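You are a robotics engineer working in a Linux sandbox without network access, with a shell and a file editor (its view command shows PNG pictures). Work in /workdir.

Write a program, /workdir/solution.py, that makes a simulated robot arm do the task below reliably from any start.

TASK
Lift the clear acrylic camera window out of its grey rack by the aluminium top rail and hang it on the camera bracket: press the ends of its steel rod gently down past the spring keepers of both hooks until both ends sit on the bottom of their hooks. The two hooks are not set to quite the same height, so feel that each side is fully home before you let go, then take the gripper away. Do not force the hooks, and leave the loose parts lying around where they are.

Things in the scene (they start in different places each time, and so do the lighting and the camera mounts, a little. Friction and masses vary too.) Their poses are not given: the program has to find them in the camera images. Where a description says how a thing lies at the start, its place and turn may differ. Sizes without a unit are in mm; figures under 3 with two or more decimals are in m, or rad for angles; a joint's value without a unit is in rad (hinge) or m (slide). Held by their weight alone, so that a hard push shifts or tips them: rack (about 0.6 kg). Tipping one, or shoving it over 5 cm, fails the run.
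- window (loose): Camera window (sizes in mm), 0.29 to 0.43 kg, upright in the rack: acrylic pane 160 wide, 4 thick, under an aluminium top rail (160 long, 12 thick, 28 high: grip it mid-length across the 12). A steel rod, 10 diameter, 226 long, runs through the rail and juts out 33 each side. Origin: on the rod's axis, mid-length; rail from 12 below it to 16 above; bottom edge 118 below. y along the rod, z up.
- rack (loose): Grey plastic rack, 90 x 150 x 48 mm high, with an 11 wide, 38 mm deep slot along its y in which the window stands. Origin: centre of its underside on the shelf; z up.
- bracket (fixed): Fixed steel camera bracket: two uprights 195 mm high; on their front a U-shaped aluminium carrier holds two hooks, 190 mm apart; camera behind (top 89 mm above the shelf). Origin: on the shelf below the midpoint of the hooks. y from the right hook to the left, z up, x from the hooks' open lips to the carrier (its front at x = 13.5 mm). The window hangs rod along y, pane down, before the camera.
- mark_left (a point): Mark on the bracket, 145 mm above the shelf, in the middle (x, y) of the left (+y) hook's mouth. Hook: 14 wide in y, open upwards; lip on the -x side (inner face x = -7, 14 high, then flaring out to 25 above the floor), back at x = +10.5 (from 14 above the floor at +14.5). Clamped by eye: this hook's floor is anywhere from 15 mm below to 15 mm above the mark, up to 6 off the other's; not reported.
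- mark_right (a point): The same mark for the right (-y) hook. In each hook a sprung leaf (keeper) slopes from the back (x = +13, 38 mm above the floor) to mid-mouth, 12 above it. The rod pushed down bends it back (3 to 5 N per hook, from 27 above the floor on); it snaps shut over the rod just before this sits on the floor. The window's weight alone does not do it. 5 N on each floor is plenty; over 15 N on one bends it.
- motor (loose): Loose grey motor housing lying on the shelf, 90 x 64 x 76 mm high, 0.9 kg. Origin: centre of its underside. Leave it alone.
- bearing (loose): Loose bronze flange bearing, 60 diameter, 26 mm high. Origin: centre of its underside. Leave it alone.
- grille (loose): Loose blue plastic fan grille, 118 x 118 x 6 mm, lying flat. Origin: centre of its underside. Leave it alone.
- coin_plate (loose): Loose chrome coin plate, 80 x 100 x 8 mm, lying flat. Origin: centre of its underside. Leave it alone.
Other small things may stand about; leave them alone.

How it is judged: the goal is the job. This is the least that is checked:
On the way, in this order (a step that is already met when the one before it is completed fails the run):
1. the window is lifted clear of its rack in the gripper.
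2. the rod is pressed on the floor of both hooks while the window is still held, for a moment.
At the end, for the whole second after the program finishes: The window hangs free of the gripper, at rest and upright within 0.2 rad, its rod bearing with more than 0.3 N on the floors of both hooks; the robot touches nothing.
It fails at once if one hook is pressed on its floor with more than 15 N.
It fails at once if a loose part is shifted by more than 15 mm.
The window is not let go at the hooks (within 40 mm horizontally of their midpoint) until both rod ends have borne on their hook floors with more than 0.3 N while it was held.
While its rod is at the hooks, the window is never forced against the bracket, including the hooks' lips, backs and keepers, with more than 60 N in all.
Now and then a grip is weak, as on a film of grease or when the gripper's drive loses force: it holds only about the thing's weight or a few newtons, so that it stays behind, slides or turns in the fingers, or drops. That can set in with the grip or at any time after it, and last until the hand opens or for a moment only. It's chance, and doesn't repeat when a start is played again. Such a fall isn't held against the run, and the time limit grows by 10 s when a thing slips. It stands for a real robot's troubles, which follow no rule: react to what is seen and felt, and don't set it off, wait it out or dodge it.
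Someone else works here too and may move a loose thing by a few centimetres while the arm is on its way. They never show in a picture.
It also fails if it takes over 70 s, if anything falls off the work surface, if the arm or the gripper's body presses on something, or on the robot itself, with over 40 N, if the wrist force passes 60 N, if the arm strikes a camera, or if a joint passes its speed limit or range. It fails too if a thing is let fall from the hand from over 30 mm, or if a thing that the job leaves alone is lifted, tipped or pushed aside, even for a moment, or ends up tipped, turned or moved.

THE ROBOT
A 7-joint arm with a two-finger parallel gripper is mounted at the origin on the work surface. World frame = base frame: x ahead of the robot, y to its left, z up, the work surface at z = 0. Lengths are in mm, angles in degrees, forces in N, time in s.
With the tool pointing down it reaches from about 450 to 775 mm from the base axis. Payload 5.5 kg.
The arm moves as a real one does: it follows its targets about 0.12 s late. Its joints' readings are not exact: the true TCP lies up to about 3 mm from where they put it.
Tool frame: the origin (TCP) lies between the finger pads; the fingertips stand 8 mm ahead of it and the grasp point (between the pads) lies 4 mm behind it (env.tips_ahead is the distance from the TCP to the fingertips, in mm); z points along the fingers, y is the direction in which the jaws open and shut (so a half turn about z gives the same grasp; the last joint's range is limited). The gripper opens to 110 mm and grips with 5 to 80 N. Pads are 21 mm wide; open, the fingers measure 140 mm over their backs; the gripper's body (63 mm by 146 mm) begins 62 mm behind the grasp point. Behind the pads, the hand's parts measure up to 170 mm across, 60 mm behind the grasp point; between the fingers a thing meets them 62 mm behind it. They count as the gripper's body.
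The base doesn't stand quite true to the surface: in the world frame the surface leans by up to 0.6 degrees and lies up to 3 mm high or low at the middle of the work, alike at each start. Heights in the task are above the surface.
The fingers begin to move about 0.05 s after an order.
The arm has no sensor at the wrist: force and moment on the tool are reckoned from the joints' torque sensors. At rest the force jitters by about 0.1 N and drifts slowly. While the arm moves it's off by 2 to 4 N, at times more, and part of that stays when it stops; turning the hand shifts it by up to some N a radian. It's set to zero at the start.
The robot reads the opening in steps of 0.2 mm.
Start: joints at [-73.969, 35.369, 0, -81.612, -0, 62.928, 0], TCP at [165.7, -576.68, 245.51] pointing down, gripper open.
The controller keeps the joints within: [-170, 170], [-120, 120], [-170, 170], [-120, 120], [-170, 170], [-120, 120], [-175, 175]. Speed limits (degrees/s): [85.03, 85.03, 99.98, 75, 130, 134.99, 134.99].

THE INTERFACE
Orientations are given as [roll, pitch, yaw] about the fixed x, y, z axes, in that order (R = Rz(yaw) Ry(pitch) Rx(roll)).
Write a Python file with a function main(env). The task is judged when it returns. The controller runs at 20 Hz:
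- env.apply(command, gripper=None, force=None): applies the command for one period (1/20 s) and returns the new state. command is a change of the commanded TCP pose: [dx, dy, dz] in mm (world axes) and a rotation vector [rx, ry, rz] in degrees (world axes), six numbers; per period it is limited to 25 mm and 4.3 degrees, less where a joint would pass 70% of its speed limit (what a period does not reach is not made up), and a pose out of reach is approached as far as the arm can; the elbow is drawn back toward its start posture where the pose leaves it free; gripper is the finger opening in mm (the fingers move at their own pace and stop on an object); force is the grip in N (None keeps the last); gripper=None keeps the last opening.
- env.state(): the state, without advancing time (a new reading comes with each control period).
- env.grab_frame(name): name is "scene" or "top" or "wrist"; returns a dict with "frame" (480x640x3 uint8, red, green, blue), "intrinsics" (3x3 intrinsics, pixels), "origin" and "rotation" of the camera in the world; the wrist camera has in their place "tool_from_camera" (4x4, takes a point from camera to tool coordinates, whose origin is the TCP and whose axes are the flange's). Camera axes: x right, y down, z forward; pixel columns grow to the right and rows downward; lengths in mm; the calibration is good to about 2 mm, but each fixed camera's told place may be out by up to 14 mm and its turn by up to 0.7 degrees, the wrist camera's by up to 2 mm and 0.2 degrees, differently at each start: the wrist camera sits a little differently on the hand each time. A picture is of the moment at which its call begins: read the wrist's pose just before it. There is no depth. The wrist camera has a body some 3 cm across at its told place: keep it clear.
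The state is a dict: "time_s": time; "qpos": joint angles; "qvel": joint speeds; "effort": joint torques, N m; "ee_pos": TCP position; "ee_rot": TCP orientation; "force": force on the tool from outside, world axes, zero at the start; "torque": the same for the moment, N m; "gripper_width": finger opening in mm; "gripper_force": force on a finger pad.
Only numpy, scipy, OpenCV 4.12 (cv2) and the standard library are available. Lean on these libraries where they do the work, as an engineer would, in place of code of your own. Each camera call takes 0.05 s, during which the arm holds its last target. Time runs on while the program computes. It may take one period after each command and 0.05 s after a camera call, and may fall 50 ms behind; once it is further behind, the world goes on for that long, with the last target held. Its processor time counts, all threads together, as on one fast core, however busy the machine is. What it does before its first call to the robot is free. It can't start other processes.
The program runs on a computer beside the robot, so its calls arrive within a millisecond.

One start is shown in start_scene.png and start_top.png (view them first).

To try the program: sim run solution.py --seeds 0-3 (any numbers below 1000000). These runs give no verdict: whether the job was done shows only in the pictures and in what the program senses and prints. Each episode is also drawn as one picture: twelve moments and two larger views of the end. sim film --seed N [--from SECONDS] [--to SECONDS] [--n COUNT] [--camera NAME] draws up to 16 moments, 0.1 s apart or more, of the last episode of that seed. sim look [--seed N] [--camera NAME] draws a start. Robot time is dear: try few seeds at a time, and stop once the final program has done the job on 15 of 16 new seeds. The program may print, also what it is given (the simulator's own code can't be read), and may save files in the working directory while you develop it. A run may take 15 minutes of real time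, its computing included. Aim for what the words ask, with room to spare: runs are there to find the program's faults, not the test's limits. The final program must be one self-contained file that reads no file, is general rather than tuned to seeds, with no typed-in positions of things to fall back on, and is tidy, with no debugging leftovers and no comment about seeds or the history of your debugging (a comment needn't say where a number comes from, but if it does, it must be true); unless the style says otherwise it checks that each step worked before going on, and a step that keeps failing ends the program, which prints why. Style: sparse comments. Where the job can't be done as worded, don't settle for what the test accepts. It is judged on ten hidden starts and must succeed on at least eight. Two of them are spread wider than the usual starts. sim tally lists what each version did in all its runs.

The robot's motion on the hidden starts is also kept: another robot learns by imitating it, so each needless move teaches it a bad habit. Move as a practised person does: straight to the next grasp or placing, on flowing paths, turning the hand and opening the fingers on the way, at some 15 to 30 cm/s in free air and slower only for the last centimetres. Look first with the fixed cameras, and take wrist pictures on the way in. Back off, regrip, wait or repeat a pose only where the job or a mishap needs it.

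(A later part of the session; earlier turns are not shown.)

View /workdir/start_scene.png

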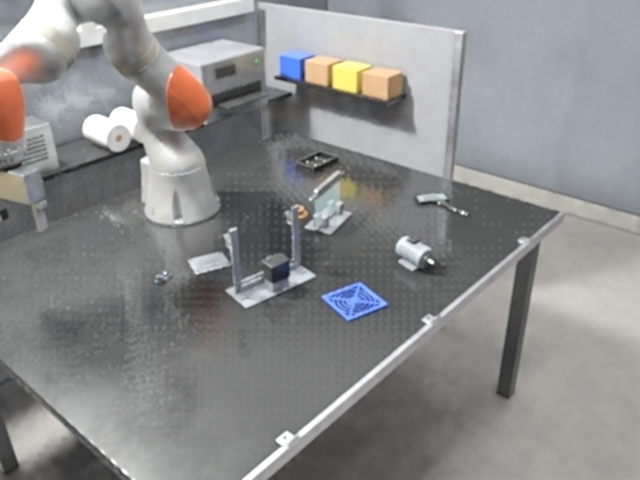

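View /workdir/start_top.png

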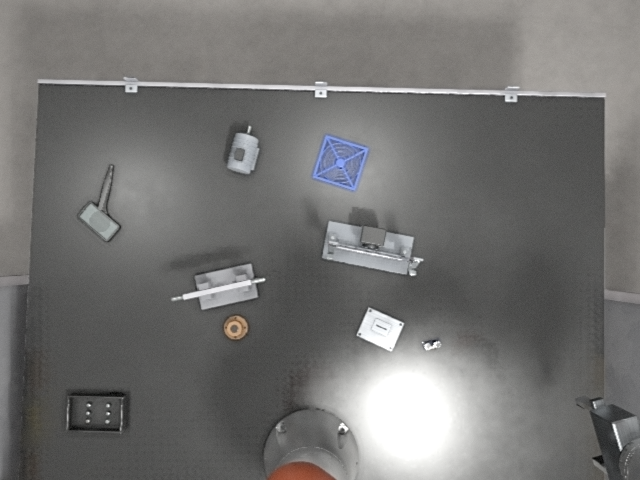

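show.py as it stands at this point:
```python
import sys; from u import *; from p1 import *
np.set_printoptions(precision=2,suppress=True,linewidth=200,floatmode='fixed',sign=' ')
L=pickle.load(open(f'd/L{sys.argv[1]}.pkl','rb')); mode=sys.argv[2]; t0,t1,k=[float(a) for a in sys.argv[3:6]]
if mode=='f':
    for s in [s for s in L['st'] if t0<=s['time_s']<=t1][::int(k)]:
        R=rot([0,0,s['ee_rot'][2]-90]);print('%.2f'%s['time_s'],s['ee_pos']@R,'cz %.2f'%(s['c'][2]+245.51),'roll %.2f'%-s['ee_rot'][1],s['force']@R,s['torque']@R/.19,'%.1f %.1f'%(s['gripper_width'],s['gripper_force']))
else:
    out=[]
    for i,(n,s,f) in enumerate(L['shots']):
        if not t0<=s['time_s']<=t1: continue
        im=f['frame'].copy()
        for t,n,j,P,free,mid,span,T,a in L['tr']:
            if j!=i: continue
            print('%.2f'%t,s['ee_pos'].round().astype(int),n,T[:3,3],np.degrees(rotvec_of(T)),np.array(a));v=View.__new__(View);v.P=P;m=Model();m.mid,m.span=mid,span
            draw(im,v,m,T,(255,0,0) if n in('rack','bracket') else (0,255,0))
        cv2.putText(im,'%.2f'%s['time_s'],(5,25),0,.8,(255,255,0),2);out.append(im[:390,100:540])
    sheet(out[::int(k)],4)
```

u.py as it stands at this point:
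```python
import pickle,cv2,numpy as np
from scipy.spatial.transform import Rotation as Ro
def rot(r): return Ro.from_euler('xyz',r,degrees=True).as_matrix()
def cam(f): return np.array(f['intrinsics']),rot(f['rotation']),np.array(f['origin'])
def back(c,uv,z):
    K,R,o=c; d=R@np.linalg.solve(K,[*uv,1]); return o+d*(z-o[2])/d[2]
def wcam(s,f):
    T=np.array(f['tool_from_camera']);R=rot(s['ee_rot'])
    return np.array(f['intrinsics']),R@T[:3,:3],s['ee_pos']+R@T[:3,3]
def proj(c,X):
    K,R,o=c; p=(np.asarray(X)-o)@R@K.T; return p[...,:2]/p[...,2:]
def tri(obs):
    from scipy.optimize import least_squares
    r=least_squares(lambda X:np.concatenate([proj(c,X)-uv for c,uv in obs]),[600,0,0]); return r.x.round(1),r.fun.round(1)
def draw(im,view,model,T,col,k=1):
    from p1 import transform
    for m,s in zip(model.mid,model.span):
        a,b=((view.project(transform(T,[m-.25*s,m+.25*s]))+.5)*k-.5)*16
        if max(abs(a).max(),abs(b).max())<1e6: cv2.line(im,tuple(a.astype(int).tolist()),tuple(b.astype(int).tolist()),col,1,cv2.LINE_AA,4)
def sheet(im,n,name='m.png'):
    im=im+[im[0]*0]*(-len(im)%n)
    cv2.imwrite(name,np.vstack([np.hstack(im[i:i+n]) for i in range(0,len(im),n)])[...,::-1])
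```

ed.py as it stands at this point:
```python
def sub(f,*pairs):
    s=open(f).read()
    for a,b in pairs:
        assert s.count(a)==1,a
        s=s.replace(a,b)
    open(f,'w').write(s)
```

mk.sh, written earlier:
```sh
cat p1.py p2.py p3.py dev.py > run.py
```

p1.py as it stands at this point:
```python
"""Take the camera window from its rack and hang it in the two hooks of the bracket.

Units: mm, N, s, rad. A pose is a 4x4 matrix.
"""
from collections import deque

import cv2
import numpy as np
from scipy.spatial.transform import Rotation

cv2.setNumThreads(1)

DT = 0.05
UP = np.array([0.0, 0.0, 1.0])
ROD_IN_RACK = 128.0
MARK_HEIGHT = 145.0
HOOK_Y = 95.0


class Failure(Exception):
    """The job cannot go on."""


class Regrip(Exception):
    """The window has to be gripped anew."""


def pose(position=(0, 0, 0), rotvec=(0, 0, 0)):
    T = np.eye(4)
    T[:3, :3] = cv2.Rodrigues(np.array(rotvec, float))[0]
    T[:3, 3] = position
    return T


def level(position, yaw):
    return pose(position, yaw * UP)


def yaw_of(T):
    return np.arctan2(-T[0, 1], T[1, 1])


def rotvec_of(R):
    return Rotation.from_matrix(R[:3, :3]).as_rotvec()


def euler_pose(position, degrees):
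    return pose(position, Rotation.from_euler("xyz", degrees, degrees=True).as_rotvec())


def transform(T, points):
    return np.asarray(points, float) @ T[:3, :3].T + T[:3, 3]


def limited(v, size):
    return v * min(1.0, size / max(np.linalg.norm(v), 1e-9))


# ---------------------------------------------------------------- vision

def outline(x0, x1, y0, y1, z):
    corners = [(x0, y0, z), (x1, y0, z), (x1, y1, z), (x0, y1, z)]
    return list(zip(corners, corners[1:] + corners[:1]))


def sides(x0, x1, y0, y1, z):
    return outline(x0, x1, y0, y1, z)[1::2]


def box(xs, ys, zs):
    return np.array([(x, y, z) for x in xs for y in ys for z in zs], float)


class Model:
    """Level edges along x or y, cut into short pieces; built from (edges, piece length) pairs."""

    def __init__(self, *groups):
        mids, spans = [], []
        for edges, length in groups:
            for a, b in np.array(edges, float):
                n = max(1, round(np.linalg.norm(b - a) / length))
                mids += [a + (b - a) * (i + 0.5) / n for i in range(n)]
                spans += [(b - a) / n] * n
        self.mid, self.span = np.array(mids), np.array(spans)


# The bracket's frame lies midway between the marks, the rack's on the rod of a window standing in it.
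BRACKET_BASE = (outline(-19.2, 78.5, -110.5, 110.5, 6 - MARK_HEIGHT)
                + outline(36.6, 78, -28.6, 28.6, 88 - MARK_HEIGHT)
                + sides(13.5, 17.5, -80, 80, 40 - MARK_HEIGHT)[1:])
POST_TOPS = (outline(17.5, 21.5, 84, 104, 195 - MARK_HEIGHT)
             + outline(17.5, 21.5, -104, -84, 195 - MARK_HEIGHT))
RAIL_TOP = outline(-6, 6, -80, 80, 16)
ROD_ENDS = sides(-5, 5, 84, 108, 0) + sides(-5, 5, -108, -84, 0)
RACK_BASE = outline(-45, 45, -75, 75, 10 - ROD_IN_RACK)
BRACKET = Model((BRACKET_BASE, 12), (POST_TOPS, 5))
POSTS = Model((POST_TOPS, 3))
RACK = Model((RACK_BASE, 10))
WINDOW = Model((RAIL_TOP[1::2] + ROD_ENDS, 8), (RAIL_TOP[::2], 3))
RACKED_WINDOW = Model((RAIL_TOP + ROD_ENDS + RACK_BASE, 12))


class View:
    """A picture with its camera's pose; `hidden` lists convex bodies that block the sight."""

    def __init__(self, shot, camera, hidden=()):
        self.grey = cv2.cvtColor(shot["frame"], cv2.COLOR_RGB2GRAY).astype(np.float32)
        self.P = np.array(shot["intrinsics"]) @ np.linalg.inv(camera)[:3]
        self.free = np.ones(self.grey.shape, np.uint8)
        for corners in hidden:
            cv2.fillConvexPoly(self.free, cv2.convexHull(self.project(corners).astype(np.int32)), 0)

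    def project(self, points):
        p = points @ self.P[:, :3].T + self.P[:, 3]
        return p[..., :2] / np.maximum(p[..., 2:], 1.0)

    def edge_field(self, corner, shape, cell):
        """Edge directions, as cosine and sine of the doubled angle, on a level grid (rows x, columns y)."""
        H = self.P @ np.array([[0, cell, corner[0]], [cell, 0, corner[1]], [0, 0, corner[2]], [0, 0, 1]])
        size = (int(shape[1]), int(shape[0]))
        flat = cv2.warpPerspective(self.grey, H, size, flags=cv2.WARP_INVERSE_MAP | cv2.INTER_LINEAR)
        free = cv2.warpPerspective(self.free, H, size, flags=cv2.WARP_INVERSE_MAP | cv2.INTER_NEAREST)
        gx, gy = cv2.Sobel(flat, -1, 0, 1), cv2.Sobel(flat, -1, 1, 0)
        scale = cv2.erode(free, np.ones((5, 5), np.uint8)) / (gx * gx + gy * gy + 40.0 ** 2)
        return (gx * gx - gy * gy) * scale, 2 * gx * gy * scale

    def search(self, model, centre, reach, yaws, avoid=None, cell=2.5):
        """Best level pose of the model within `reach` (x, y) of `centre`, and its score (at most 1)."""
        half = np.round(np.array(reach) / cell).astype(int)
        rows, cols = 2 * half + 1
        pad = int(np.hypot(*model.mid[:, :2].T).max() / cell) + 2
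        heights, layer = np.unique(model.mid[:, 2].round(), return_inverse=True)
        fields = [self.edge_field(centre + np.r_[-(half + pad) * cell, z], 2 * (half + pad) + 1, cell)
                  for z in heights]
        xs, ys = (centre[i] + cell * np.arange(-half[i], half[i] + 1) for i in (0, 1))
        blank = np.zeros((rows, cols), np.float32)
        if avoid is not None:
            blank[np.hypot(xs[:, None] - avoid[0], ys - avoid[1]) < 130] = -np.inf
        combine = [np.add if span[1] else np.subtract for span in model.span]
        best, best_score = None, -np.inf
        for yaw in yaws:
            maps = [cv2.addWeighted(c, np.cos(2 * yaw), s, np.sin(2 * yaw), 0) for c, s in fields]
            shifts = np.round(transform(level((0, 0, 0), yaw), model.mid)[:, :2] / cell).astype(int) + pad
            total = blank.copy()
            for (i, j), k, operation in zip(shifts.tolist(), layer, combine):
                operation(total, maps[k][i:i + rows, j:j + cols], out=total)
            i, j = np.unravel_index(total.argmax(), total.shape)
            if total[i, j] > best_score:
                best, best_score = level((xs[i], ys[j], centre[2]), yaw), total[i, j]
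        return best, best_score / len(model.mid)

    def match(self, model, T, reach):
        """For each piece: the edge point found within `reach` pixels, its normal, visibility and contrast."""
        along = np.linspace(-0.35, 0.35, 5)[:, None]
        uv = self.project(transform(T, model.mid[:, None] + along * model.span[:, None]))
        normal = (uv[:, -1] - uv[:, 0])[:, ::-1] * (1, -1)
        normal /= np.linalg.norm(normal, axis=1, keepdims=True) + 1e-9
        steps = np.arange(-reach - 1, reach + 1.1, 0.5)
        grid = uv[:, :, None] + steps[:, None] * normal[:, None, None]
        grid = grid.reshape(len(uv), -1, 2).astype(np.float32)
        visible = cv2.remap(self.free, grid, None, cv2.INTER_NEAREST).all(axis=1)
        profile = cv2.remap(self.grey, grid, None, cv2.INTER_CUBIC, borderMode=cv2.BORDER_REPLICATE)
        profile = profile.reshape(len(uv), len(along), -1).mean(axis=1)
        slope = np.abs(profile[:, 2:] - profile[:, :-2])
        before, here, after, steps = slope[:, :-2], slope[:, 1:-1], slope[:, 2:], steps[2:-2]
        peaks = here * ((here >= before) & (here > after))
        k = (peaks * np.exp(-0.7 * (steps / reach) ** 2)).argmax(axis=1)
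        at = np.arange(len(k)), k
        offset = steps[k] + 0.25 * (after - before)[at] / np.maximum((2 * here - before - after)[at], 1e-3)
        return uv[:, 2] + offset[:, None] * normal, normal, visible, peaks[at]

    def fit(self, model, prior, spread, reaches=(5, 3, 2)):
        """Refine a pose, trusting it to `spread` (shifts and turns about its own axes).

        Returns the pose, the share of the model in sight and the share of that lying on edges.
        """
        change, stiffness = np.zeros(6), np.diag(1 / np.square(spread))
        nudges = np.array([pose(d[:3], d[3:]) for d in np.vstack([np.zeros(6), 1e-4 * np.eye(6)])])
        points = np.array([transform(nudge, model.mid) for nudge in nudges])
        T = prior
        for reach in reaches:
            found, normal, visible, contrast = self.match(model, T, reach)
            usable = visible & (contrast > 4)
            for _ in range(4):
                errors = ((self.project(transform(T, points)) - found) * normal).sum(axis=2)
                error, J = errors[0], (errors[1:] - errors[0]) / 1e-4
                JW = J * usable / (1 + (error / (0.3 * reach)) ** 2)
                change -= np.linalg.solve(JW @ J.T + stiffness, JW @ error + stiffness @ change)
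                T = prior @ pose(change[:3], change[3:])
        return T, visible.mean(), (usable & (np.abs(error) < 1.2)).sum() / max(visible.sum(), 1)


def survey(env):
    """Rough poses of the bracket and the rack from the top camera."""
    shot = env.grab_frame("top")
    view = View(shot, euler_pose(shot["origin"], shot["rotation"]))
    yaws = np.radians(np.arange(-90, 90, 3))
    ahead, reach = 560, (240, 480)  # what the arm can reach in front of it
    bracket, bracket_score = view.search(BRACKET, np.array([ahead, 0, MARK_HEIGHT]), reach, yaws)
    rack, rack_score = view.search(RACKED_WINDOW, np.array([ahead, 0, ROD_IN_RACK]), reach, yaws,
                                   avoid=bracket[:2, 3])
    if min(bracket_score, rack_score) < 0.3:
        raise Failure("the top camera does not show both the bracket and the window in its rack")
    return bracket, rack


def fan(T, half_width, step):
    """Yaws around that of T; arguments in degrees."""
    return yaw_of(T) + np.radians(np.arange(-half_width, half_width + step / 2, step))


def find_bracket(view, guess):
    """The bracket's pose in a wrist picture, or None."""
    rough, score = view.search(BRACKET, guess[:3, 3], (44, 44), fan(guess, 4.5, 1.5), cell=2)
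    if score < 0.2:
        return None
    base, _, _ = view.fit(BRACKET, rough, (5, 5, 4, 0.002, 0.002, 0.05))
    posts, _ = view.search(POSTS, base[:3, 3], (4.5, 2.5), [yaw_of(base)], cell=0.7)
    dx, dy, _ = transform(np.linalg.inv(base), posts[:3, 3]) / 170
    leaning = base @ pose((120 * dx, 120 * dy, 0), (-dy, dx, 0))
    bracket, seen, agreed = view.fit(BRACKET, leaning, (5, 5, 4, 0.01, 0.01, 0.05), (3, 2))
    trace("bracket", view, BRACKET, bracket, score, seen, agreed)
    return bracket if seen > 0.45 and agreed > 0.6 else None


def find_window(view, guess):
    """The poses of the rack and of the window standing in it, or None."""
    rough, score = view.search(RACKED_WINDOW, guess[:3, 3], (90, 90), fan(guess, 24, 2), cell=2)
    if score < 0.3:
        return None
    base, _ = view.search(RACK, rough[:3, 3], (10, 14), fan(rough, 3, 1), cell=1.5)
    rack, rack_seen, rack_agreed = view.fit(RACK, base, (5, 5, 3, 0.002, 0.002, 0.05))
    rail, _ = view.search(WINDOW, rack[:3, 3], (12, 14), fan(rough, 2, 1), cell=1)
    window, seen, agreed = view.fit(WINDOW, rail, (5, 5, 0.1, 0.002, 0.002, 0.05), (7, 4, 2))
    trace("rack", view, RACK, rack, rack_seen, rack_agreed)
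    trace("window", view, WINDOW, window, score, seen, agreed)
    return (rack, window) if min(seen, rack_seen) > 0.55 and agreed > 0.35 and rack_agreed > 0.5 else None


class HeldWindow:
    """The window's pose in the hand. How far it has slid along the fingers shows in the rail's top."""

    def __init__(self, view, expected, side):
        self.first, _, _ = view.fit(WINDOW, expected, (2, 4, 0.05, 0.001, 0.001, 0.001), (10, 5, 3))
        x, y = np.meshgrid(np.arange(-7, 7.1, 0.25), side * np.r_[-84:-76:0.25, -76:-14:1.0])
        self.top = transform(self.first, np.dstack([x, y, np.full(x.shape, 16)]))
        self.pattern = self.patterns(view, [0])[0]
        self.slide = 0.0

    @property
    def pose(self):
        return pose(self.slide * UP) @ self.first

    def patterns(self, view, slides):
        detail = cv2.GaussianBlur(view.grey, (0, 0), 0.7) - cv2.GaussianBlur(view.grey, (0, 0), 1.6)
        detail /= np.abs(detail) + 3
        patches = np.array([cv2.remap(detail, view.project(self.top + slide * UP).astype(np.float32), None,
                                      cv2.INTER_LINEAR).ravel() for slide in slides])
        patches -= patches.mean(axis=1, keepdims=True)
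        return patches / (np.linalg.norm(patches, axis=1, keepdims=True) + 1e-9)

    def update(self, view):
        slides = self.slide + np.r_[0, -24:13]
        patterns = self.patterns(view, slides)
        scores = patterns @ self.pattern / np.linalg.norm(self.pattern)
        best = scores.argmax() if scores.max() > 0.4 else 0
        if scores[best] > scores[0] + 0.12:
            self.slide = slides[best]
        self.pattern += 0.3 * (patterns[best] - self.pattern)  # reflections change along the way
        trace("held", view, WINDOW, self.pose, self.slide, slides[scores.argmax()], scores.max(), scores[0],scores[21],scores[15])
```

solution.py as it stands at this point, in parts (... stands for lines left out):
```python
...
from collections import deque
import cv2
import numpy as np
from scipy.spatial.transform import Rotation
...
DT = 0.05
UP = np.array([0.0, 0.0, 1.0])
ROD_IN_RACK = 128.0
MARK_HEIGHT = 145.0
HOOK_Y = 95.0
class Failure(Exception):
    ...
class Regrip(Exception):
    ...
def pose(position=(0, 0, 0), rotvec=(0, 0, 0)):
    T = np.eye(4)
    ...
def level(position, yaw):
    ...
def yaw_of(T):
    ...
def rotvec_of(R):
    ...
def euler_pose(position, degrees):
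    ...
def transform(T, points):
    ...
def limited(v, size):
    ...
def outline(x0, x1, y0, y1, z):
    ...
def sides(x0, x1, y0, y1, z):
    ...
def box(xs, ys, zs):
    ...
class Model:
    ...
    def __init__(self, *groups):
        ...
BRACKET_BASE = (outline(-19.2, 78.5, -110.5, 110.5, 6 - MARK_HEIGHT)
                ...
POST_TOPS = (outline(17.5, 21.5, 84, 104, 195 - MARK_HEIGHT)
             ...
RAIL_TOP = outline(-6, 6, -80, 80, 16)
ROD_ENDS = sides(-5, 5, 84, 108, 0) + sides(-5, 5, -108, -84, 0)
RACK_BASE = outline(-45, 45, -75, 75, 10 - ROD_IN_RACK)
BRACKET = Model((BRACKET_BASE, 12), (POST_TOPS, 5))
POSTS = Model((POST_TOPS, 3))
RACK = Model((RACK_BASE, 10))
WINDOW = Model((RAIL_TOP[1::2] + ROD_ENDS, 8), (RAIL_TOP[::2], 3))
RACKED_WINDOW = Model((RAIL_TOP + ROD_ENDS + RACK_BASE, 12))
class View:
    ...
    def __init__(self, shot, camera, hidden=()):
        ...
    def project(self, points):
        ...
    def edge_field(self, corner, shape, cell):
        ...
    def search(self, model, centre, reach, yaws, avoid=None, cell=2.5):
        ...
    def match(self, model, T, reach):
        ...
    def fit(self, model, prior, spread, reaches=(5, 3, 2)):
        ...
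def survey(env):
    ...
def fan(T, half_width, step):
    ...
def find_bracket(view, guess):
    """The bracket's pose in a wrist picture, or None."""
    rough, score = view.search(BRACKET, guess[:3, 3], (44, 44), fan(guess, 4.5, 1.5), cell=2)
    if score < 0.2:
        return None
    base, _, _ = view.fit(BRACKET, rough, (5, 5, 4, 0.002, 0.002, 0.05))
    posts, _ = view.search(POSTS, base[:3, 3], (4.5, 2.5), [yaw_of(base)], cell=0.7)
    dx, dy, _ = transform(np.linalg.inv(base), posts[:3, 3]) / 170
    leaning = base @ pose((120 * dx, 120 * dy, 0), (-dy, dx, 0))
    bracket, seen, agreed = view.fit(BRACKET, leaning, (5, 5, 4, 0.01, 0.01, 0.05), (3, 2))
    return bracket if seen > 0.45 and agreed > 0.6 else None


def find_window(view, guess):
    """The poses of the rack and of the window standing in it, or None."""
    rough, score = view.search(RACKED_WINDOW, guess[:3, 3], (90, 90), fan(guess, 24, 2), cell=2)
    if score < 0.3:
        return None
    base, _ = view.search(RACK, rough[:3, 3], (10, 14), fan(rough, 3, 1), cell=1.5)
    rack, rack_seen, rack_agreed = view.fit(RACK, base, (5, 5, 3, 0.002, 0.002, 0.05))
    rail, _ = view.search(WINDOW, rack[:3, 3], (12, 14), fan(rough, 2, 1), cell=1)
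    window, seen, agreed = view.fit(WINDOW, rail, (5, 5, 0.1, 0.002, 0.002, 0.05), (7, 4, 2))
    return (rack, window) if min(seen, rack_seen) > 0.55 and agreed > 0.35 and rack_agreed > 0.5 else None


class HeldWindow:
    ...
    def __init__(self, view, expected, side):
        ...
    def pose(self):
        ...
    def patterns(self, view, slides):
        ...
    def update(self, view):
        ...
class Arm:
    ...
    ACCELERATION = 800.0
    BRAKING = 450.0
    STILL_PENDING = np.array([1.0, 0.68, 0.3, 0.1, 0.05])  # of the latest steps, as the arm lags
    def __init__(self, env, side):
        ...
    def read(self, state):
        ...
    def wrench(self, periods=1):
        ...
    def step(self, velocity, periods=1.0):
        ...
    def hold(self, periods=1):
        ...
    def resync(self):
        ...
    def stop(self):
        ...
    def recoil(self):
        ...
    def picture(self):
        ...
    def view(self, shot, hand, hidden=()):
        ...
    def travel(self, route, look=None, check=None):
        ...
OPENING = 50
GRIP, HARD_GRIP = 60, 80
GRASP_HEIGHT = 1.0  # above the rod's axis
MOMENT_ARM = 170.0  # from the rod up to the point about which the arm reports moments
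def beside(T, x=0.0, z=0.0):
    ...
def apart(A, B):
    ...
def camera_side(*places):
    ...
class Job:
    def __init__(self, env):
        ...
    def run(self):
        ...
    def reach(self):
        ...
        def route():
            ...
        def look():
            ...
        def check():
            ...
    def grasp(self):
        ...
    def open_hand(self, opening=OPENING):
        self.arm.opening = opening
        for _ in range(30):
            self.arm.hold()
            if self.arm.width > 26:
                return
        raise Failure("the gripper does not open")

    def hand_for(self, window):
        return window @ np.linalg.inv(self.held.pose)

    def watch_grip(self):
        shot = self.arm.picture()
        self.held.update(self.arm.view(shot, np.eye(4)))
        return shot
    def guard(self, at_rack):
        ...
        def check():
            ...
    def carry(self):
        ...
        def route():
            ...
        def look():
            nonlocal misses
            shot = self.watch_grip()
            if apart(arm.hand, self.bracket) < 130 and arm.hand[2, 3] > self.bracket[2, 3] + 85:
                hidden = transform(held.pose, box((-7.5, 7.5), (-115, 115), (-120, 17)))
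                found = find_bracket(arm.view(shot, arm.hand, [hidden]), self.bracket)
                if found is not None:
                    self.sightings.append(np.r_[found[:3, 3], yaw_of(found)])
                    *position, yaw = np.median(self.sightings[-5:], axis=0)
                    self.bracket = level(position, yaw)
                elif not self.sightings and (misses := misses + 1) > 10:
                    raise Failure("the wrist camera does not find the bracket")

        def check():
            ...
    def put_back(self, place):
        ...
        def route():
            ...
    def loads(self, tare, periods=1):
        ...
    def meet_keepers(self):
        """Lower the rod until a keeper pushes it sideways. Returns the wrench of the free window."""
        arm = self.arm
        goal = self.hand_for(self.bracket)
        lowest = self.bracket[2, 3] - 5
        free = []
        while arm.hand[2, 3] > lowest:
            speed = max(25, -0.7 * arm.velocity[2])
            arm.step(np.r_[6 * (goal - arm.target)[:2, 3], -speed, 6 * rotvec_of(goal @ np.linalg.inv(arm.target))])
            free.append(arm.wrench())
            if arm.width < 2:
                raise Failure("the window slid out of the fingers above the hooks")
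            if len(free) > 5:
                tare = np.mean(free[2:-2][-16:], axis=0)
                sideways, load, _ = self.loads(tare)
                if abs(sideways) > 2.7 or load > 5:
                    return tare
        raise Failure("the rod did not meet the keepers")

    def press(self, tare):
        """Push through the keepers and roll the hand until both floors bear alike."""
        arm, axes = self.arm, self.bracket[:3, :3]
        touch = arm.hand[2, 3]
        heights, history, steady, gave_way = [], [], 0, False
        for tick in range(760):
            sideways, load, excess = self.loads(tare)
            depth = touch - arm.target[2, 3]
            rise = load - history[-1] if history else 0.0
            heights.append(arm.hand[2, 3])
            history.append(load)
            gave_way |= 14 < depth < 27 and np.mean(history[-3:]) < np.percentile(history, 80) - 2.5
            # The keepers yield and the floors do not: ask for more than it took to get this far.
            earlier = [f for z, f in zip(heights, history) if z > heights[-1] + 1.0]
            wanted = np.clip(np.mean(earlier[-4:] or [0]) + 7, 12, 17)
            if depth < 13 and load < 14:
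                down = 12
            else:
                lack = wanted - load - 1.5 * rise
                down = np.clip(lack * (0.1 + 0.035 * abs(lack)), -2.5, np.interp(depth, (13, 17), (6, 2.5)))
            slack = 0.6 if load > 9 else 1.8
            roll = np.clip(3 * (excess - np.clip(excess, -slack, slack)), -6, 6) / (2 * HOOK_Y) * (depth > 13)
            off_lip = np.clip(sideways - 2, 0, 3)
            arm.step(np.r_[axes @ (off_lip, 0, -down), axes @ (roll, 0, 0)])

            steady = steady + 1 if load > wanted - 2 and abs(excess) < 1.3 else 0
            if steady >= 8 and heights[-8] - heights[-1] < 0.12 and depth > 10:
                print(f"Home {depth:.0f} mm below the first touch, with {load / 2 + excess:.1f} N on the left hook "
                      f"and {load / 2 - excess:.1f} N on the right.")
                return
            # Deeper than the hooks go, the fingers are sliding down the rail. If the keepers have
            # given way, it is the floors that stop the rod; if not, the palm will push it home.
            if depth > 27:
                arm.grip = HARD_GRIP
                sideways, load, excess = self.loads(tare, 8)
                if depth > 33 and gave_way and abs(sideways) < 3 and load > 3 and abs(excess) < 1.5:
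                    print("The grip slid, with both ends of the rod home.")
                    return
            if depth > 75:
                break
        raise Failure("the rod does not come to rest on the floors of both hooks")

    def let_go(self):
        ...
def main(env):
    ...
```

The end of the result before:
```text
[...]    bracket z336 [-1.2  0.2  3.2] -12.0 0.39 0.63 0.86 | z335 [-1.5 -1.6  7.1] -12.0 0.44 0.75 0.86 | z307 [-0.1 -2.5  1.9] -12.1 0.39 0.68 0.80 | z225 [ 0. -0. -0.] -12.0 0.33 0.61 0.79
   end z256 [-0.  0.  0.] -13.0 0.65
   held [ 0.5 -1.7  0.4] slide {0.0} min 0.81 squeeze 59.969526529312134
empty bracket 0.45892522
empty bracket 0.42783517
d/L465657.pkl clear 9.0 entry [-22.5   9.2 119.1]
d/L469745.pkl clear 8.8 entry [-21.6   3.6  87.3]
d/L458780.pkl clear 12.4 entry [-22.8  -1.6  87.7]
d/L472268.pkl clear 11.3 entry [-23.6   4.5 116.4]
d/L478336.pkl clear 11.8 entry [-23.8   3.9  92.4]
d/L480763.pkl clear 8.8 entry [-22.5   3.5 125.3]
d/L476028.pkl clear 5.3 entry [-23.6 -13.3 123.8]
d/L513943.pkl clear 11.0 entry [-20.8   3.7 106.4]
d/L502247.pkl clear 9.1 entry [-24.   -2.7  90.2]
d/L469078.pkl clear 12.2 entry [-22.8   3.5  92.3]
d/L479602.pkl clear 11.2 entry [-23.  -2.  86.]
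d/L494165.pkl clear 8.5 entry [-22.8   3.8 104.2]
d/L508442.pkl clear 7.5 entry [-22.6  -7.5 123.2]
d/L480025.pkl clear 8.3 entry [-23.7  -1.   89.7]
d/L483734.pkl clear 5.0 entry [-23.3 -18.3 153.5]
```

```bash
cd /workdir; python3 show.py 469745 p 1 5 1;python3 -c "
from u import *
for k in (469078,513943):
  L=pickle.load(open(f'd/L{k}.pkl','rb'))['st']
  print([(round(s['time_s'],2),s['force'].round(1).tolist(),round(s['gripper_width'])) for s in L if np.linalg.norm(s['force'])>9.5][:8])"; python3 show.py 478336 p 6 10 1 | grep brack
cat > t5.py <<'E'
from u import *; import p1; from p1 import *; import glob
np.set_printoptions(precision=1,suppress=True,linewidth=220)
exec(open('p2.py').read());p1.trace=lambda*a:0
tot=[]
for f in sorted(glob.glob('d/L*.pkl')):
    if '508442' in f: continue
    L=pickle.load(open(f,'rb'));o=[];held=pose((1,0,8))
    for t in L['tr']:
        if t[1]=='held':held=t[7]
        if t[1]!='bracket':continue
        _,s,sh=L['shots'][t[2]]
        class E: state=lambda _:s
        a=Arm(E(),1);v=a.view(sh,a.hand,[transform(held,box((-7.5,7.5),(-115,115),(-120,17)))])
        B=find_bracket(v,level([*t[7][:2,3]+3.3,145],yaw_of(t[7])+.01))
        if B is not None:o.append(np.r_[B[:3,3],np.degrees(yaw_of(B))])
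    o=np.array(o);tot.append(o.std(0));print(f,len(o),o.std(0),o[:,2])
print(np.mean(tot,0)*100)
E
python3 t5.py
```

View /workdir/m.png

```text
2.48 [ 582 -182  253] rack [ 674.13 -114.94  129.28] [  0.00   0.00  34.36] [ 0.92  0.59]
2.48 [ 582 -182  253] window [ 670.33 -110.65  129.27] [-0.01  0.01 34.94] [ 0.59  0.82  0.98]
2.78 [ 633 -139  254] rack [ 674.24 -114.25  127.12] [-0.00 -0.00 34.48] [ 1.00  0.88]
2.78 [ 633 -139  254] window [ 669.99 -109.88  127.11] [  0.00   0.00  34.74] [ 0.60  0.60  0.94]
3.13 [ 663 -115  221] rack [ 673.97 -114.08  127.62] [  0.00   0.00  34.50] [ 0.96  0.89]
3.13 [ 663 -115  221] window [ 669.32 -110.11  127.61] [ 0.00 -0.00 34.78] [ 0.69  0.80  0.60]
4.63 [ 670 -109  130] held [ 0.29 -0.43  0.47] [ 0.00 -0.00  0.01] [ 0.00  0.00  0.98  0.98  0.72  0.35]
[(11.78, [-6.9, -3.6, -5.6], 12), (11.88, [-6.5, -3.5, -6.5], 12), (11.93, [-6.5, -3.5, -7.1], 12), (11.98, [-6.5, -3.3, -8.6], 12), (12.08, [-2.1, -1.0, -14.4], 12), (12.13, [-0.8, 0.6, -16.9], 12), (12.18, [-0.1, 0.4, -14.4], 12), (12.23, [-0.1, 0.1, -12.2], 12)]
[(10.82, [-8.3, 4.2, 2.7], 12), (10.92, [-8.5, 4.1, 3.1], 12), (10.97, [-8.9, 4.1, 3.3], 12), (11.02, [-9.0, 3.8, 3.2], 12), (11.07, [-8.9, 3.7, 2.9], 12), (11.12, [-8.4, 3.3, 3.2], 12), (11.17, [-8.7, 3.0, 3.1], 12), (13.57, [-6.9, 3.2, -5.8], 12)]
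6.73 [ 481  192  339] bracket [ 493.53  300.49  150.00] [-0.29 -0.80 -4.59] [ 0.23  0.43  0.74]
7.08 [ 451  262  337] bracket [ 491.44  300.97  147.62] [-0.14 -0.90 -3.77] [ 0.41  0.68  0.71]
7.38 [ 440  296  325] bracket [ 490.63  300.75  148.76] [-0.07 -0.86 -3.71] [ 0.57  0.88  0.88]
7.73 [ 452  306  270] bracket [ 490.89  300.97  147.00] [-0.12 -0.88 -3.69] [ 0.52  0.83  0.83]
8.03 [ 465  306  238] bracket [ 494.46  299.96  138.39] [ 1.36 -1.00 -3.98] [ 0.35  0.64  0.66]
d/L458780.pkl 4 [0.5 0.3 2.9 0.1] [151.1 149.6 143.4 148.5]
d/L465657.pkl 4 [0.5 1.2 1.9 0.1] [146.2 142.3 141.7 141.8]
d/L469078.pkl 4 [0.7 0.7 3.9 0.1] [147.4 146.3 140.  138.5]
d/L469745.pkl 4 [0.6 0.7 2.2 0.1] [151.8 151.3 150.5 146.2]
d/L472268.pkl 4 [0.5 0.2 2.2 0.1] [148.5 149.4 143.7 145.8]
d/L476028.pkl 5 [0.6 1.  3.2 0. ] [147.6 151.1 148.8 148.9 141.7]
d/L478336.pkl 4 [0.4 0.1 1.5 0. ] [149.6 148.8 147.  145.7]
d/L479602.pkl 4 [0.2 0.4 0.9 0.1] [146.8 148.  147.1 145.5]
d/L480025.pkl 4 [2.5 0.6 6.9 0.2] [148.6 148.3 145.4 131.6]
d/L480763.pkl 4 [0.4 0.3 1.7 0.1] [149.  148.5 146.8 144.7]
d/L483734.pkl 4 [0.9 0.2 2.  0.1] [151.1 150.1 147.  146.6]
d/L494165.pkl 4 [0.4 0.3 1.6 0.4] [147.5 147.9 147.2 143.9]
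d/L502247.pkl 4 [0.5 1.1 2.1 0.1] [142.8 146.7 140.8 142.9]
d/L513943.pkl 5 [2.2 1.1 5.1 0.6] [150.  146.9 139.  136.  144.2]
[ 77.6  59.5 271.7  14.9]
```

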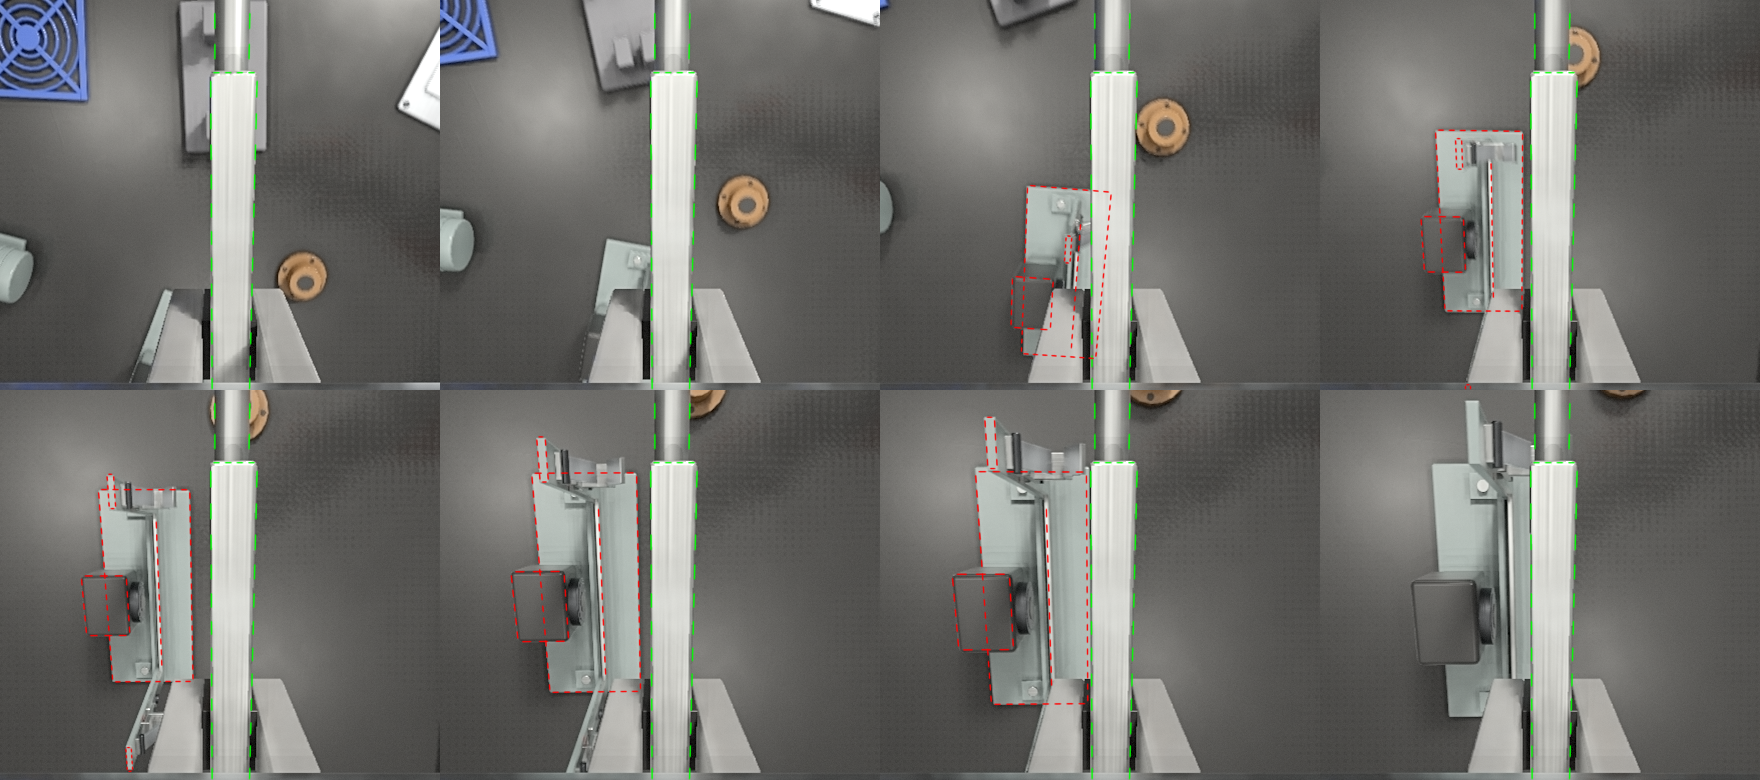

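```bash
cd /workdir; python3 - <<'E'
from ed import sub
sub('p3.py',("self.bracket[2, 3] + 85","self.bracket[2, 3] + 118"),("self.sightings[-5:]","self.sightings[-3:]"),
("goal = self.hand_for(self.bracket)\n","goal = self.hand_for(beside(self.bracket, x=-0.6))\n"),
("depth < 13 and","depth < 11.5 and"),("(13, 17), (6, 2.5)","(11.5, 15.5), (6, 2.5)"),("(depth > 13)","(depth > 11.5)"),("14 < depth < 27","13 < depth < 27"),
("def hand_for(self, window):\n","def hand_for(self, window):\n"),
("apart(arm.hand, self.bracket) < 130","apart(arm.hand, self.bracket) < 110"))
sub('p1.py',("    if score < 0.3:\n        return None","    if score < 0.2:\n        return None"),
("    return (rack, window) if min(seen, rack_seen) > 0.55 and agreed > 0.35 and rack_agreed > 0.5 else None\n",
"""    if min(seen, rack_seen) < 0.55 or agreed < 0.35 or rack_agreed < 0.5:
        return None
    lean = transform(np.linalg.inv(rack), window[:3, 3])[0]
    return rack, window @ pose((-lean, 0, 0))
"""),("of the window standing in it, or None","of its window as it will stand once gripped upright, or None"))
E
sh mk.sh; sed -i "s/        if t\[1\]!='bracket':continue/        if t[1]!='bracket' or L['shots'][t[2]][1]['ee_pos'][2]<262:continue/" t5.py; python3 t5.py; awk 'length>118' solution.py; sed -n '/the job$/,$p' solution.py
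```

```text
d/L458780.pkl 3 [0.6 0.4 3.3 0.1] [151.1 149.6 143.4]
d/L465657.pkl 3 [0.5 1.3 2.  0.1] [146.2 142.3 141.7]
d/L469078.pkl 3 [0.5 0.7 3.3 0.1] [147.4 146.3 140. ]
d/L469745.pkl 3 [0.4 0.8 0.5 0.1] [151.8 151.3 150.5]
d/L472268.pkl 3 [0.6 0.2 2.5 0.1] [148.5 149.4 143.7]
d/L476028.pkl 3 [0.2 0.9 1.5 0. ] [147.6 151.1 148.8]
d/L478336.pkl 3 [0.2 0.1 1.1 0. ] [149.6 148.8 147. ]
d/L479602.pkl 3 [0.1 0.4 0.5 0.1] [146.8 148.  147.1]
d/L480025.pkl 3 [0.3 0.3 1.4 0. ] [148.6 148.3 145.4]
d/L480763.pkl 3 [0.4 0.4 1.  0.1] [149.  148.5 146.8]
d/L483734.pkl 3 [0.9 0.3 1.8 0.1] [151.1 150.1 147. ]
d/L494165.pkl 3 [0.4 0.1 0.3 0.1] [147.5 147.9 147.2]
d/L502247.pkl 3 [0.6 1.2 2.4 0.1] [142.8 146.7 140.8]
d/L513943.pkl 4 [2.4 0.5 5.7 0.6] [150.  146.9 139.  136. ]
[ 57.6  53.1 194.4  11.7]
# ---------------------------------------------------------------- the job

OPENING = 50
GRIP, HARD_GRIP = 60, 80
GRASP_HEIGHT = 1.0  # above the rod's axis
MOMENT_ARM = 170.0  # from the rod up to the point about which the arm reports moments


def beside(T, x=0.0, z=0.0):
    """The level pose at an offset from T."""
    return level(T[:3, 3], yaw_of(T)) @ pose((x, 0, z))


def apart(A, B):
    return np.linalg.norm((A - B)[:2, 3])


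def camera_side(*places):
    """Which of the two equal grasps to use: +1, the nearer to the start, unless the last joint runs out."""
    last_joint = [np.pi / 2 + np.arctan2(T[1, 3], T[0, 3]) - yaw_of(T) for T in places]
    return 1 if max(last_joint) < np.radians(168) else -1


class Job:
    def __init__(self, env):
        self.bracket, self.rack = survey(env)
        self.window = self.rack
        self.side = camera_side(self.bracket, self.rack)
        self.arm = Arm(env, self.side)
        self.sightings = []
        self.held = None

    def run(self):
        for _ in range(4):
            try:
                self.reach()
                self.grasp()
                self.carry()
                self.press(self.meet_keepers())
                self.let_go()
                return
            except Regrip as reason:
                print(f"Gripping again: {reason}.")
        raise Failure("the window could not be held in four tries")

    def reach(self):
        """Swing over to the rack and down onto the rail, steering by wrist pictures."""
        arm = self.arm
        arm.opening = OPENING
        start, rest, misses, seen = arm.target.copy(), None, 0, False
        far = apart(start, self.window) > 100
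        bend = (start[:3, 3] + self.window[:3, 3]) / 2
        bend[:2] *= max(1, 510 / np.linalg.norm(bend[:2]))
        bend[2] = ROD_IN_RACK + 130
        # For the flipped grasp the hand must turn the way in which the last joint has room.
        bend = level(bend, yaw_of(self.window) if self.side > 0 else yaw_of(start) + np.pi / 2)

        def route():
            legs = [(bend, 260, 150)] if far else []
            legs.append((beside(self.window, z=130 if far else 90), 260, 55 if seen else 0))
            return legs + [(beside(self.window, z=42), 180, 7), (beside(self.window, z=GRASP_HEIGHT), 80, 0.6)]

        def look():
            nonlocal seen, misses
            if apart(arm.hand, self.window) < 130 and arm.hand[2, 3] > self.window[2, 3] + 36:
                found = find_window(arm.view(arm.picture(), arm.hand), self.rack)
                if found:
                    (self.rack, self.window), seen = found, True
                elif not seen and (misses := misses + 1) > 10:
                    raise Failure("the window is not to be seen in its rack")

        def check():
            nonlocal rest
            if rest is None or arm.hand[2, 3] > self.window[2, 3] + 45:
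                rest = arm.wrench(4)
            elif (arm.wrench() - rest)[2] > 10:
                arm.recoil()
                raise Regrip("the fingers met something on the way down")

        arm.travel(route, look, check)

    def grasp(self):
        arm = self.arm
        arm.opening, arm.grip = 0, GRIP
        for _ in range(20):
            before = arm.width
            arm.hold()
            if arm.width < 25 and abs(arm.width - before) < 0.3:
                break
        if abs(arm.width - 12) > 1.5:
            self.open_hand()
            raise Regrip("the fingers did not close on the rail")
        expected = pose((0, 0, self.window[2, 3] - arm.hand[2, 3]))
        self.held = HeldWindow(arm.view(arm.picture(), np.eye(4)), expected, self.side)

    def open_hand(self, opening=OPENING):
        self.arm.opening = opening
        for _ in range(30):
            self.arm.hold()
            if self.arm.width > 26:
                return
        raise Failure("the gripper does not open")

    def hand_for(self, window):
        return window @ np.linalg.inv(self.held.pose)

    def watch_grip(self):
        shot = self.arm.picture()
        self.held.update(self.arm.view(shot, np.eye(4)))
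        return shot

    def guard(self, at_rack):
        """A check for moves with the window: it is still in the fingers and strikes nothing."""
        arm, rest = self.arm, self.arm.wrench(3)

        def check():
            if arm.width < 8:
                arm.stop()
                self.open_hand()
                if at_rack():
                    raise Regrip("the window slid out of the fingers at the rack")
                raise Failure("the window slid out of the fingers and fell")
            if np.linalg.norm((arm.wrench() - rest)[:3]) > 22:
                arm.recoil()
                raise Failure("the window struck something")

        return check

    def carry(self):
        """Lift the window, take it over the uprights and lower it to just above the hooks."""
        arm, held = self.arm, self.held
        start = arm.target @ held.pose
        span = apart(start, self.bracket)
        crest = beside(start, z=212)
        crest[:2, 3] += (self.bracket - start)[:2, 3] / span * np.clip(span - 250, 0, 130)
        guard, misses = self.guard(at_rack=lambda: apart(arm.hand, start) < 60), 0

        def route():
            legs = [(beside(start, z=85), 160, 25),
                    (crest, 240, 35),
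                    (beside(self.bracket, x=-42, z=195), 240, 30 if self.sightings else 0),
                    (beside(self.bracket, x=-30, z=96), 200, 16),
                    (beside(self.bracket, z=66), 100, 4)]
            return [(self.hand_for(goal), speed, radius) for goal, speed, radius in legs]

        def look():
            nonlocal misses
            shot = self.watch_grip()
            if apart(arm.hand, self.bracket) < 110 and arm.hand[2, 3] > self.bracket[2, 3] + 118:
                hidden = transform(held.pose, box((-7.5, 7.5), (-115, 115), (-120, 17)))
                found = find_bracket(arm.view(shot, arm.hand, [hidden]), self.bracket)
                if found is not None:
                    self.sightings.append(np.r_[found[:3, 3], yaw_of(found)])
                    *position, yaw = np.median(self.sightings[-3:], axis=0)
                    self.bracket = level(position, yaw)
                elif not self.sightings and (misses := misses + 1) > 10:
                    raise Failure("the wrist camera does not find the bracket")

        def check():
            guard()
            if held.slide < -2.5 or arm.squeeze < 0.6 * GRIP:
                arm.grip = HARD_GRIP
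                if apart(arm.hand, start) < 60:
                    self.put_back(start)
                    raise Regrip("the grip was weak")

        arm.travel(route, look, check)

    def put_back(self, place):
        """Stand a badly held window in its rack again and let go of it."""
        arm, held = self.arm, self.held

        def route():
            height = (arm.target @ held.pose - place)[2, 3]
            return [(self.hand_for(beside(place, z=min(height, 52))), 150, 1),
                    (self.hand_for(beside(place, z=min(height, 6))), 50, 1)]

        arm.stop()
        self.watch_grip()
        arm.travel(route, self.watch_grip, self.guard(at_rack=lambda: True))
        rest = arm.wrench(3)
        while (arm.hand @ held.pose - place)[2, 3] > -1 and (arm.wrench() - rest)[2] < 4:
            arm.step((0, 0, -6, 0, 0, 0))
        self.open_hand()

    def loads(self, tare, periods=1):
        """Forces on the rod: along the bracket's x, upwards, and half the left end's excess over the right."""
        force, moment = (self.arm.wrench(periods) - tare).reshape(2, 3) @ self.bracket[:3, :3]
        return force[0], force[2], (moment[0] - MOMENT_ARM * force[1]) / (2 * HOOK_Y)

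    def meet_keepers(self):
        """Lower the rod until a keeper pushes it sideways. Returns the wrench of the free window."""
        arm = self.arm
        goal = self.hand_for(beside(self.bracket, x=-0.6))
        lowest = self.bracket[2, 3] - 5
        free = []
        while arm.hand[2, 3] > lowest:
            speed = max(25, -0.7 * arm.velocity[2])
            arm.step(np.r_[6 * (goal - arm.target)[:2, 3], -speed, 6 * rotvec_of(goal @ np.linalg.inv(arm.target))])
            free.append(arm.wrench())
            if arm.width < 2:
                raise Failure("the window slid out of the fingers above the hooks")
            if len(free) > 5:
                tare = np.mean(free[2:-2][-16:], axis=0)
                sideways, load, _ = self.loads(tare)
                if abs(sideways) > 2.7 or load > 5:
                    return tare
        raise Failure("the rod did not meet the keepers")

    def press(self, tare):
        """Push through the keepers and roll the hand until both floors bear alike."""
        arm, axes = self.arm, self.bracket[:3, :3]
        touch = arm.hand[2, 3]
        heights, history, steady, gave_way = [], [], 0, False
        for tick in range(760):
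            sideways, load, excess = self.loads(tare)
            depth = touch - arm.target[2, 3]
            rise = load - history[-1] if history else 0.0
            heights.append(arm.hand[2, 3])
            history.append(load)
            gave_way |= 13 < depth < 27 and np.mean(history[-3:]) < np.percentile(history, 80) - 2.5
            # The keepers yield and the floors do not: ask for more than it took to get this far.
            earlier = [f for z, f in zip(heights, history) if z > heights[-1] + 1.0]
            wanted = np.clip(np.mean(earlier[-4:] or [0]) + 7, 12, 17)
            if depth < 11.5 and load < 14:
                down = 12
            else:
                lack = wanted - load - 1.5 * rise
                down = np.clip(lack * (0.1 + 0.035 * abs(lack)), -2.5, np.interp(depth, (11.5, 15.5), (6, 2.5)))
            slack = 0.6 if load > 9 else 1.8
            roll = np.clip(3 * (excess - np.clip(excess, -slack, slack)), -6, 6) / (2 * HOOK_Y) * (depth > 11.5)
            off_lip = np.clip(sideways - 2, 0, 3)
            arm.step(np.r_[axes @ (off_lip, 0, -down), axes @ (roll, 0, 0)])

            steady = steady + 1 if load > wanted - 2 and abs(excess) < 1.3 else 0
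            if steady >= 8 and heights[-8] - heights[-1] < 0.12 and depth > 10:
                print(f"Home {depth:.0f} mm below the first touch, with {load / 2 + excess:.1f} N on the left hook "
                      f"and {load / 2 - excess:.1f} N on the right.")
                return
            # Deeper than the hooks go, the fingers are sliding down the rail. If the keepers have
            # given way, it is the floors that stop the rod; if not, the palm will push it home.
            if depth > 27:
                arm.grip = HARD_GRIP
                sideways, load, excess = self.loads(tare, 8)
                if depth > 33 and gave_way and abs(sideways) < 3 and load > 3 and abs(excess) < 1.5:
                    print("The grip slid, with both ends of the rod home.")
                    return
            if depth > 75:
                break
        raise Failure("the rod does not come to rest on the floors of both hooks")

    def let_go(self):
        arm = self.arm
        seat = beside(arm.hand @ self.held.pose)
        self.open_hand(28)
        arm.travel(lambda: [(beside(seat, z=110), 200, 2)])
        view = arm.view(arm.picture(), arm.hand)
        _, score = view.search(WINDOW, seat[:3, 3], (8, 10), fan(seat, 2, 1), cell=1.5)
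        if score < 0.5:
            raise Failure("the window is not to be seen on the hooks")


def main(env):
    try:
        Job(env).run()
        print("The window hangs in both hooks.")
    except Failure as reason:
        print(f"Stopped: {reason}.")
```

```bash
cd /workdir; python3 - <<'E'
from ed import sub
s=open('p1.py').read()
a=s.index("    base, _, _ = view.fit(BRACKET");b=s.index('    trace("bracket"')
s=s[:a]+'''    # The bracket has many parallel edges and the surface leans a little: keep the best of several starts.
    fits = []
    for lean in (-0.012, 0, 0.012):
        start = rough @ pose((120 * lean, 0, 0), (0, lean, 0))
        base, _, _ = view.fit(BRACKET, start, (5, 5, 1, 0.002, 0.002, 0.05), (4, 2.5, 2))
        posts, _ = view.search(POSTS, base[:3, 3], (4, 2.5), [yaw_of(base)], cell=0.7)
        dx, dy, _ = transform(np.linalg.inv(base), posts[:3, 3]) / 170
        leaning = base @ pose((120 * dx, 120 * dy, 0), (-dy, dx, 0))
        fits.append(view.fit(BRACKET, leaning, (5, 5, 2, 0.01, 0.01, 0.05), (3, 2)))
    bracket, seen, agreed = max(fits, key=lambda fit: fit[2])
'''+s[b:]
open('p1.py','w').write(s)
sub('p3.py',("for tick in range(760)","for _ in range(760)"),("depth > 75:","depth > 75 - self.held.slide:"),
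("        self.open_hand(28)\n        arm.travel(lambda: [(beside(seat, z=110), 200, 2)])","        clear = beside(arm.target, z=110)\n        self.open_hand(28)\n        arm.travel(lambda: [(clear, 200, 2)])"))
E
sh mk.sh; time python3 t5.py
```

```text
d/L458780.pkl 3 [0.5 0.4 1.8 0.1] [149.2 145.4 145.3]
d/L465657.pkl 3 [0.4 0.2 0.6 0.2] [145.4 144.8 144. ]
d/L469078.pkl 3 [0.4 0.6 2.2 0.1] [146.9 146.4 142.1]
d/L469745.pkl 3 [0.8 0.2 1.3 0. ] [146.2 149.3 148. ]
d/L472268.pkl 3 [0.4 0.2 1.6 0.1] [146.7 147.8 144.1]
d/L476028.pkl 3 [0.1 1.2 0.7 0.1] [145.8 146.7 147.6]
d/L478336.pkl 3 [0.2 0.3 0.6 0. ] [147.7 147.8 146.4]
d/L479602.pkl 3 [0.1 0.2 0.4 0.1] [146.4 147.1 146.2]
d/L480025.pkl 3 [0.2 0.6 0.4 0.2] [147.  146.  146.6]
d/L480763.pkl 3 [0.4 0.2 0.4 0.1] [146.  146.9 146.3]
d/L483734.pkl 3 [0.8 0.4 1.8 0.1] [150.  148.6 145.7]
d/L494165.pkl 3 [0.4 0.1 0.4 0.1] [146.7 147.3 146.4]
d/L502247.pkl 3 [0.4 1.2 1.4 0.1] [143.4 146.2 143.1]
d/L513943.pkl 3 [1.1 0.9 2.2 0.4] [147.3 146.5 142.3]
[ 44.3  46.9 111.7  10.4]

real	0m1.722s
user	0m1.860s
sys	0m0.298s
```

```bash
cd /workdir; grep -n 'trace\|DEV' solution.py; sim run solution.py --seeds 1000-1007
```

```text
seed 1000: ran (15.98 s, 0.18 s of it while the program computed)
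  peaks (forces smoothed over 0.04 s; joint_speed as a share of its limit): {'wrist_N': 8.61, 'joint_speed': 0.65}
  printed:
    Home 17 mm below the first touch, with 5.8 N on the left hook and 5.8 N on the right.
    The window hangs in both hooks.
seed 1001: ran (16.92 s, 0.17 s of it while the program computed)
  peaks (forces smoothed over 0.04 s; joint_speed as a share of its limit): {'wrist_N': 10.03, 'joint_speed': 0.36}
  printed:
    Home 21 mm below the first touch, with 5.9 N on the left hook and 5.9 N on the right.
    The window hangs in both hooks.
seed 1002: ran (18.57 s, 0.17 s of it while the program computed)
  peaks (forces smoothed over 0.04 s; joint_speed as a share of its limit): {'wrist_N': 9.77, 'joint_speed': 0.64}
  printed:
    Home 21 mm below the first touch, with 5.9 N on the left hook and 5.7 N on the right.
    The window hangs in both hooks.
seed 1003: ran (16.93 s, 0.18 s of it while the program computed)
  peaks (forces smoothed over 0.04 s; joint_speed as a share of its limit): {'wrist_N': 9.86, 'joint_speed': 0.55}
  printed:
    Home 20 mm below the first touch, with 5.2 N on the left hook and 5.8 N on the right.
    The window hangs in both hooks.
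seed 1004: ran (19.27 s, 0.17 s of it while the program computed)
  peaks (forces smoothed over 0.04 s; joint_speed as a share of its limit): {'wrist_N': 13.65, 'joint_speed': 0.48}
  printed:
    Gripping again: the grip was weak.
    Home 17 mm below the first touch, with 6.0 N on the left hook and 5.6 N on the right.
    The window hangs in both hooks.
seed 1005: ran (21.9 s, 0.2 s of it while the program computed)
  peaks (forces smoothed over 0.04 s; joint_speed as a share of its limit): {'wrist_N': 13.55, 'joint_speed': 0.61}
  printed:
    Home 30 mm below the first touch, with 8.2 N on the left hook and 7.9 N on the right.
    The window hangs in both hooks.
seed 1006: ran (18.02 s, 0.17 s of it while the program computed)
  peaks (forces smoothed over 0.04 s; joint_speed as a share of its limit): {'wrist_N': 9.75, 'joint_speed': 0.52}
  printed:
    Home 20 mm below the first touch, with 6.3 N on the left hook and 5.5 N on the right.
    The window hangs in both hooks.
seed 1007: ran (16.45 s, 0.2 s of it while the program computed)
  peaks (forces smoothed over 0.04 s; joint_speed as a share of its limit): {'wrist_N': 8.16, 'joint_speed': 0.65}
  printed:
    Home 16 mm below the first touch, with 6.0 N on the left hook and 5.9 N on the right.
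    The window hangs in both hooks.
seed 1000 drawn, picture: /workdir/pics/film_35_1000.png
seed 1001 drawn, picture: /workdir/pics/film_35_1001.png
seed 1002 drawn, picture: /workdir/pics/film_35_1002.png
seed 1003 drawn, picture: /workdir/pics/film_35_1003.png
seed 1004 drawn, picture: /workdir/pics/film_35_1004.png
seed 1005 drawn, picture: /workdir/pics/film_35_1005.png
seed 1006 drawn, picture: /workdir/pics/film_35_1006.png
seed 1007 drawn, picture: /workdir/pics/film_35_1007.png
8 run
```

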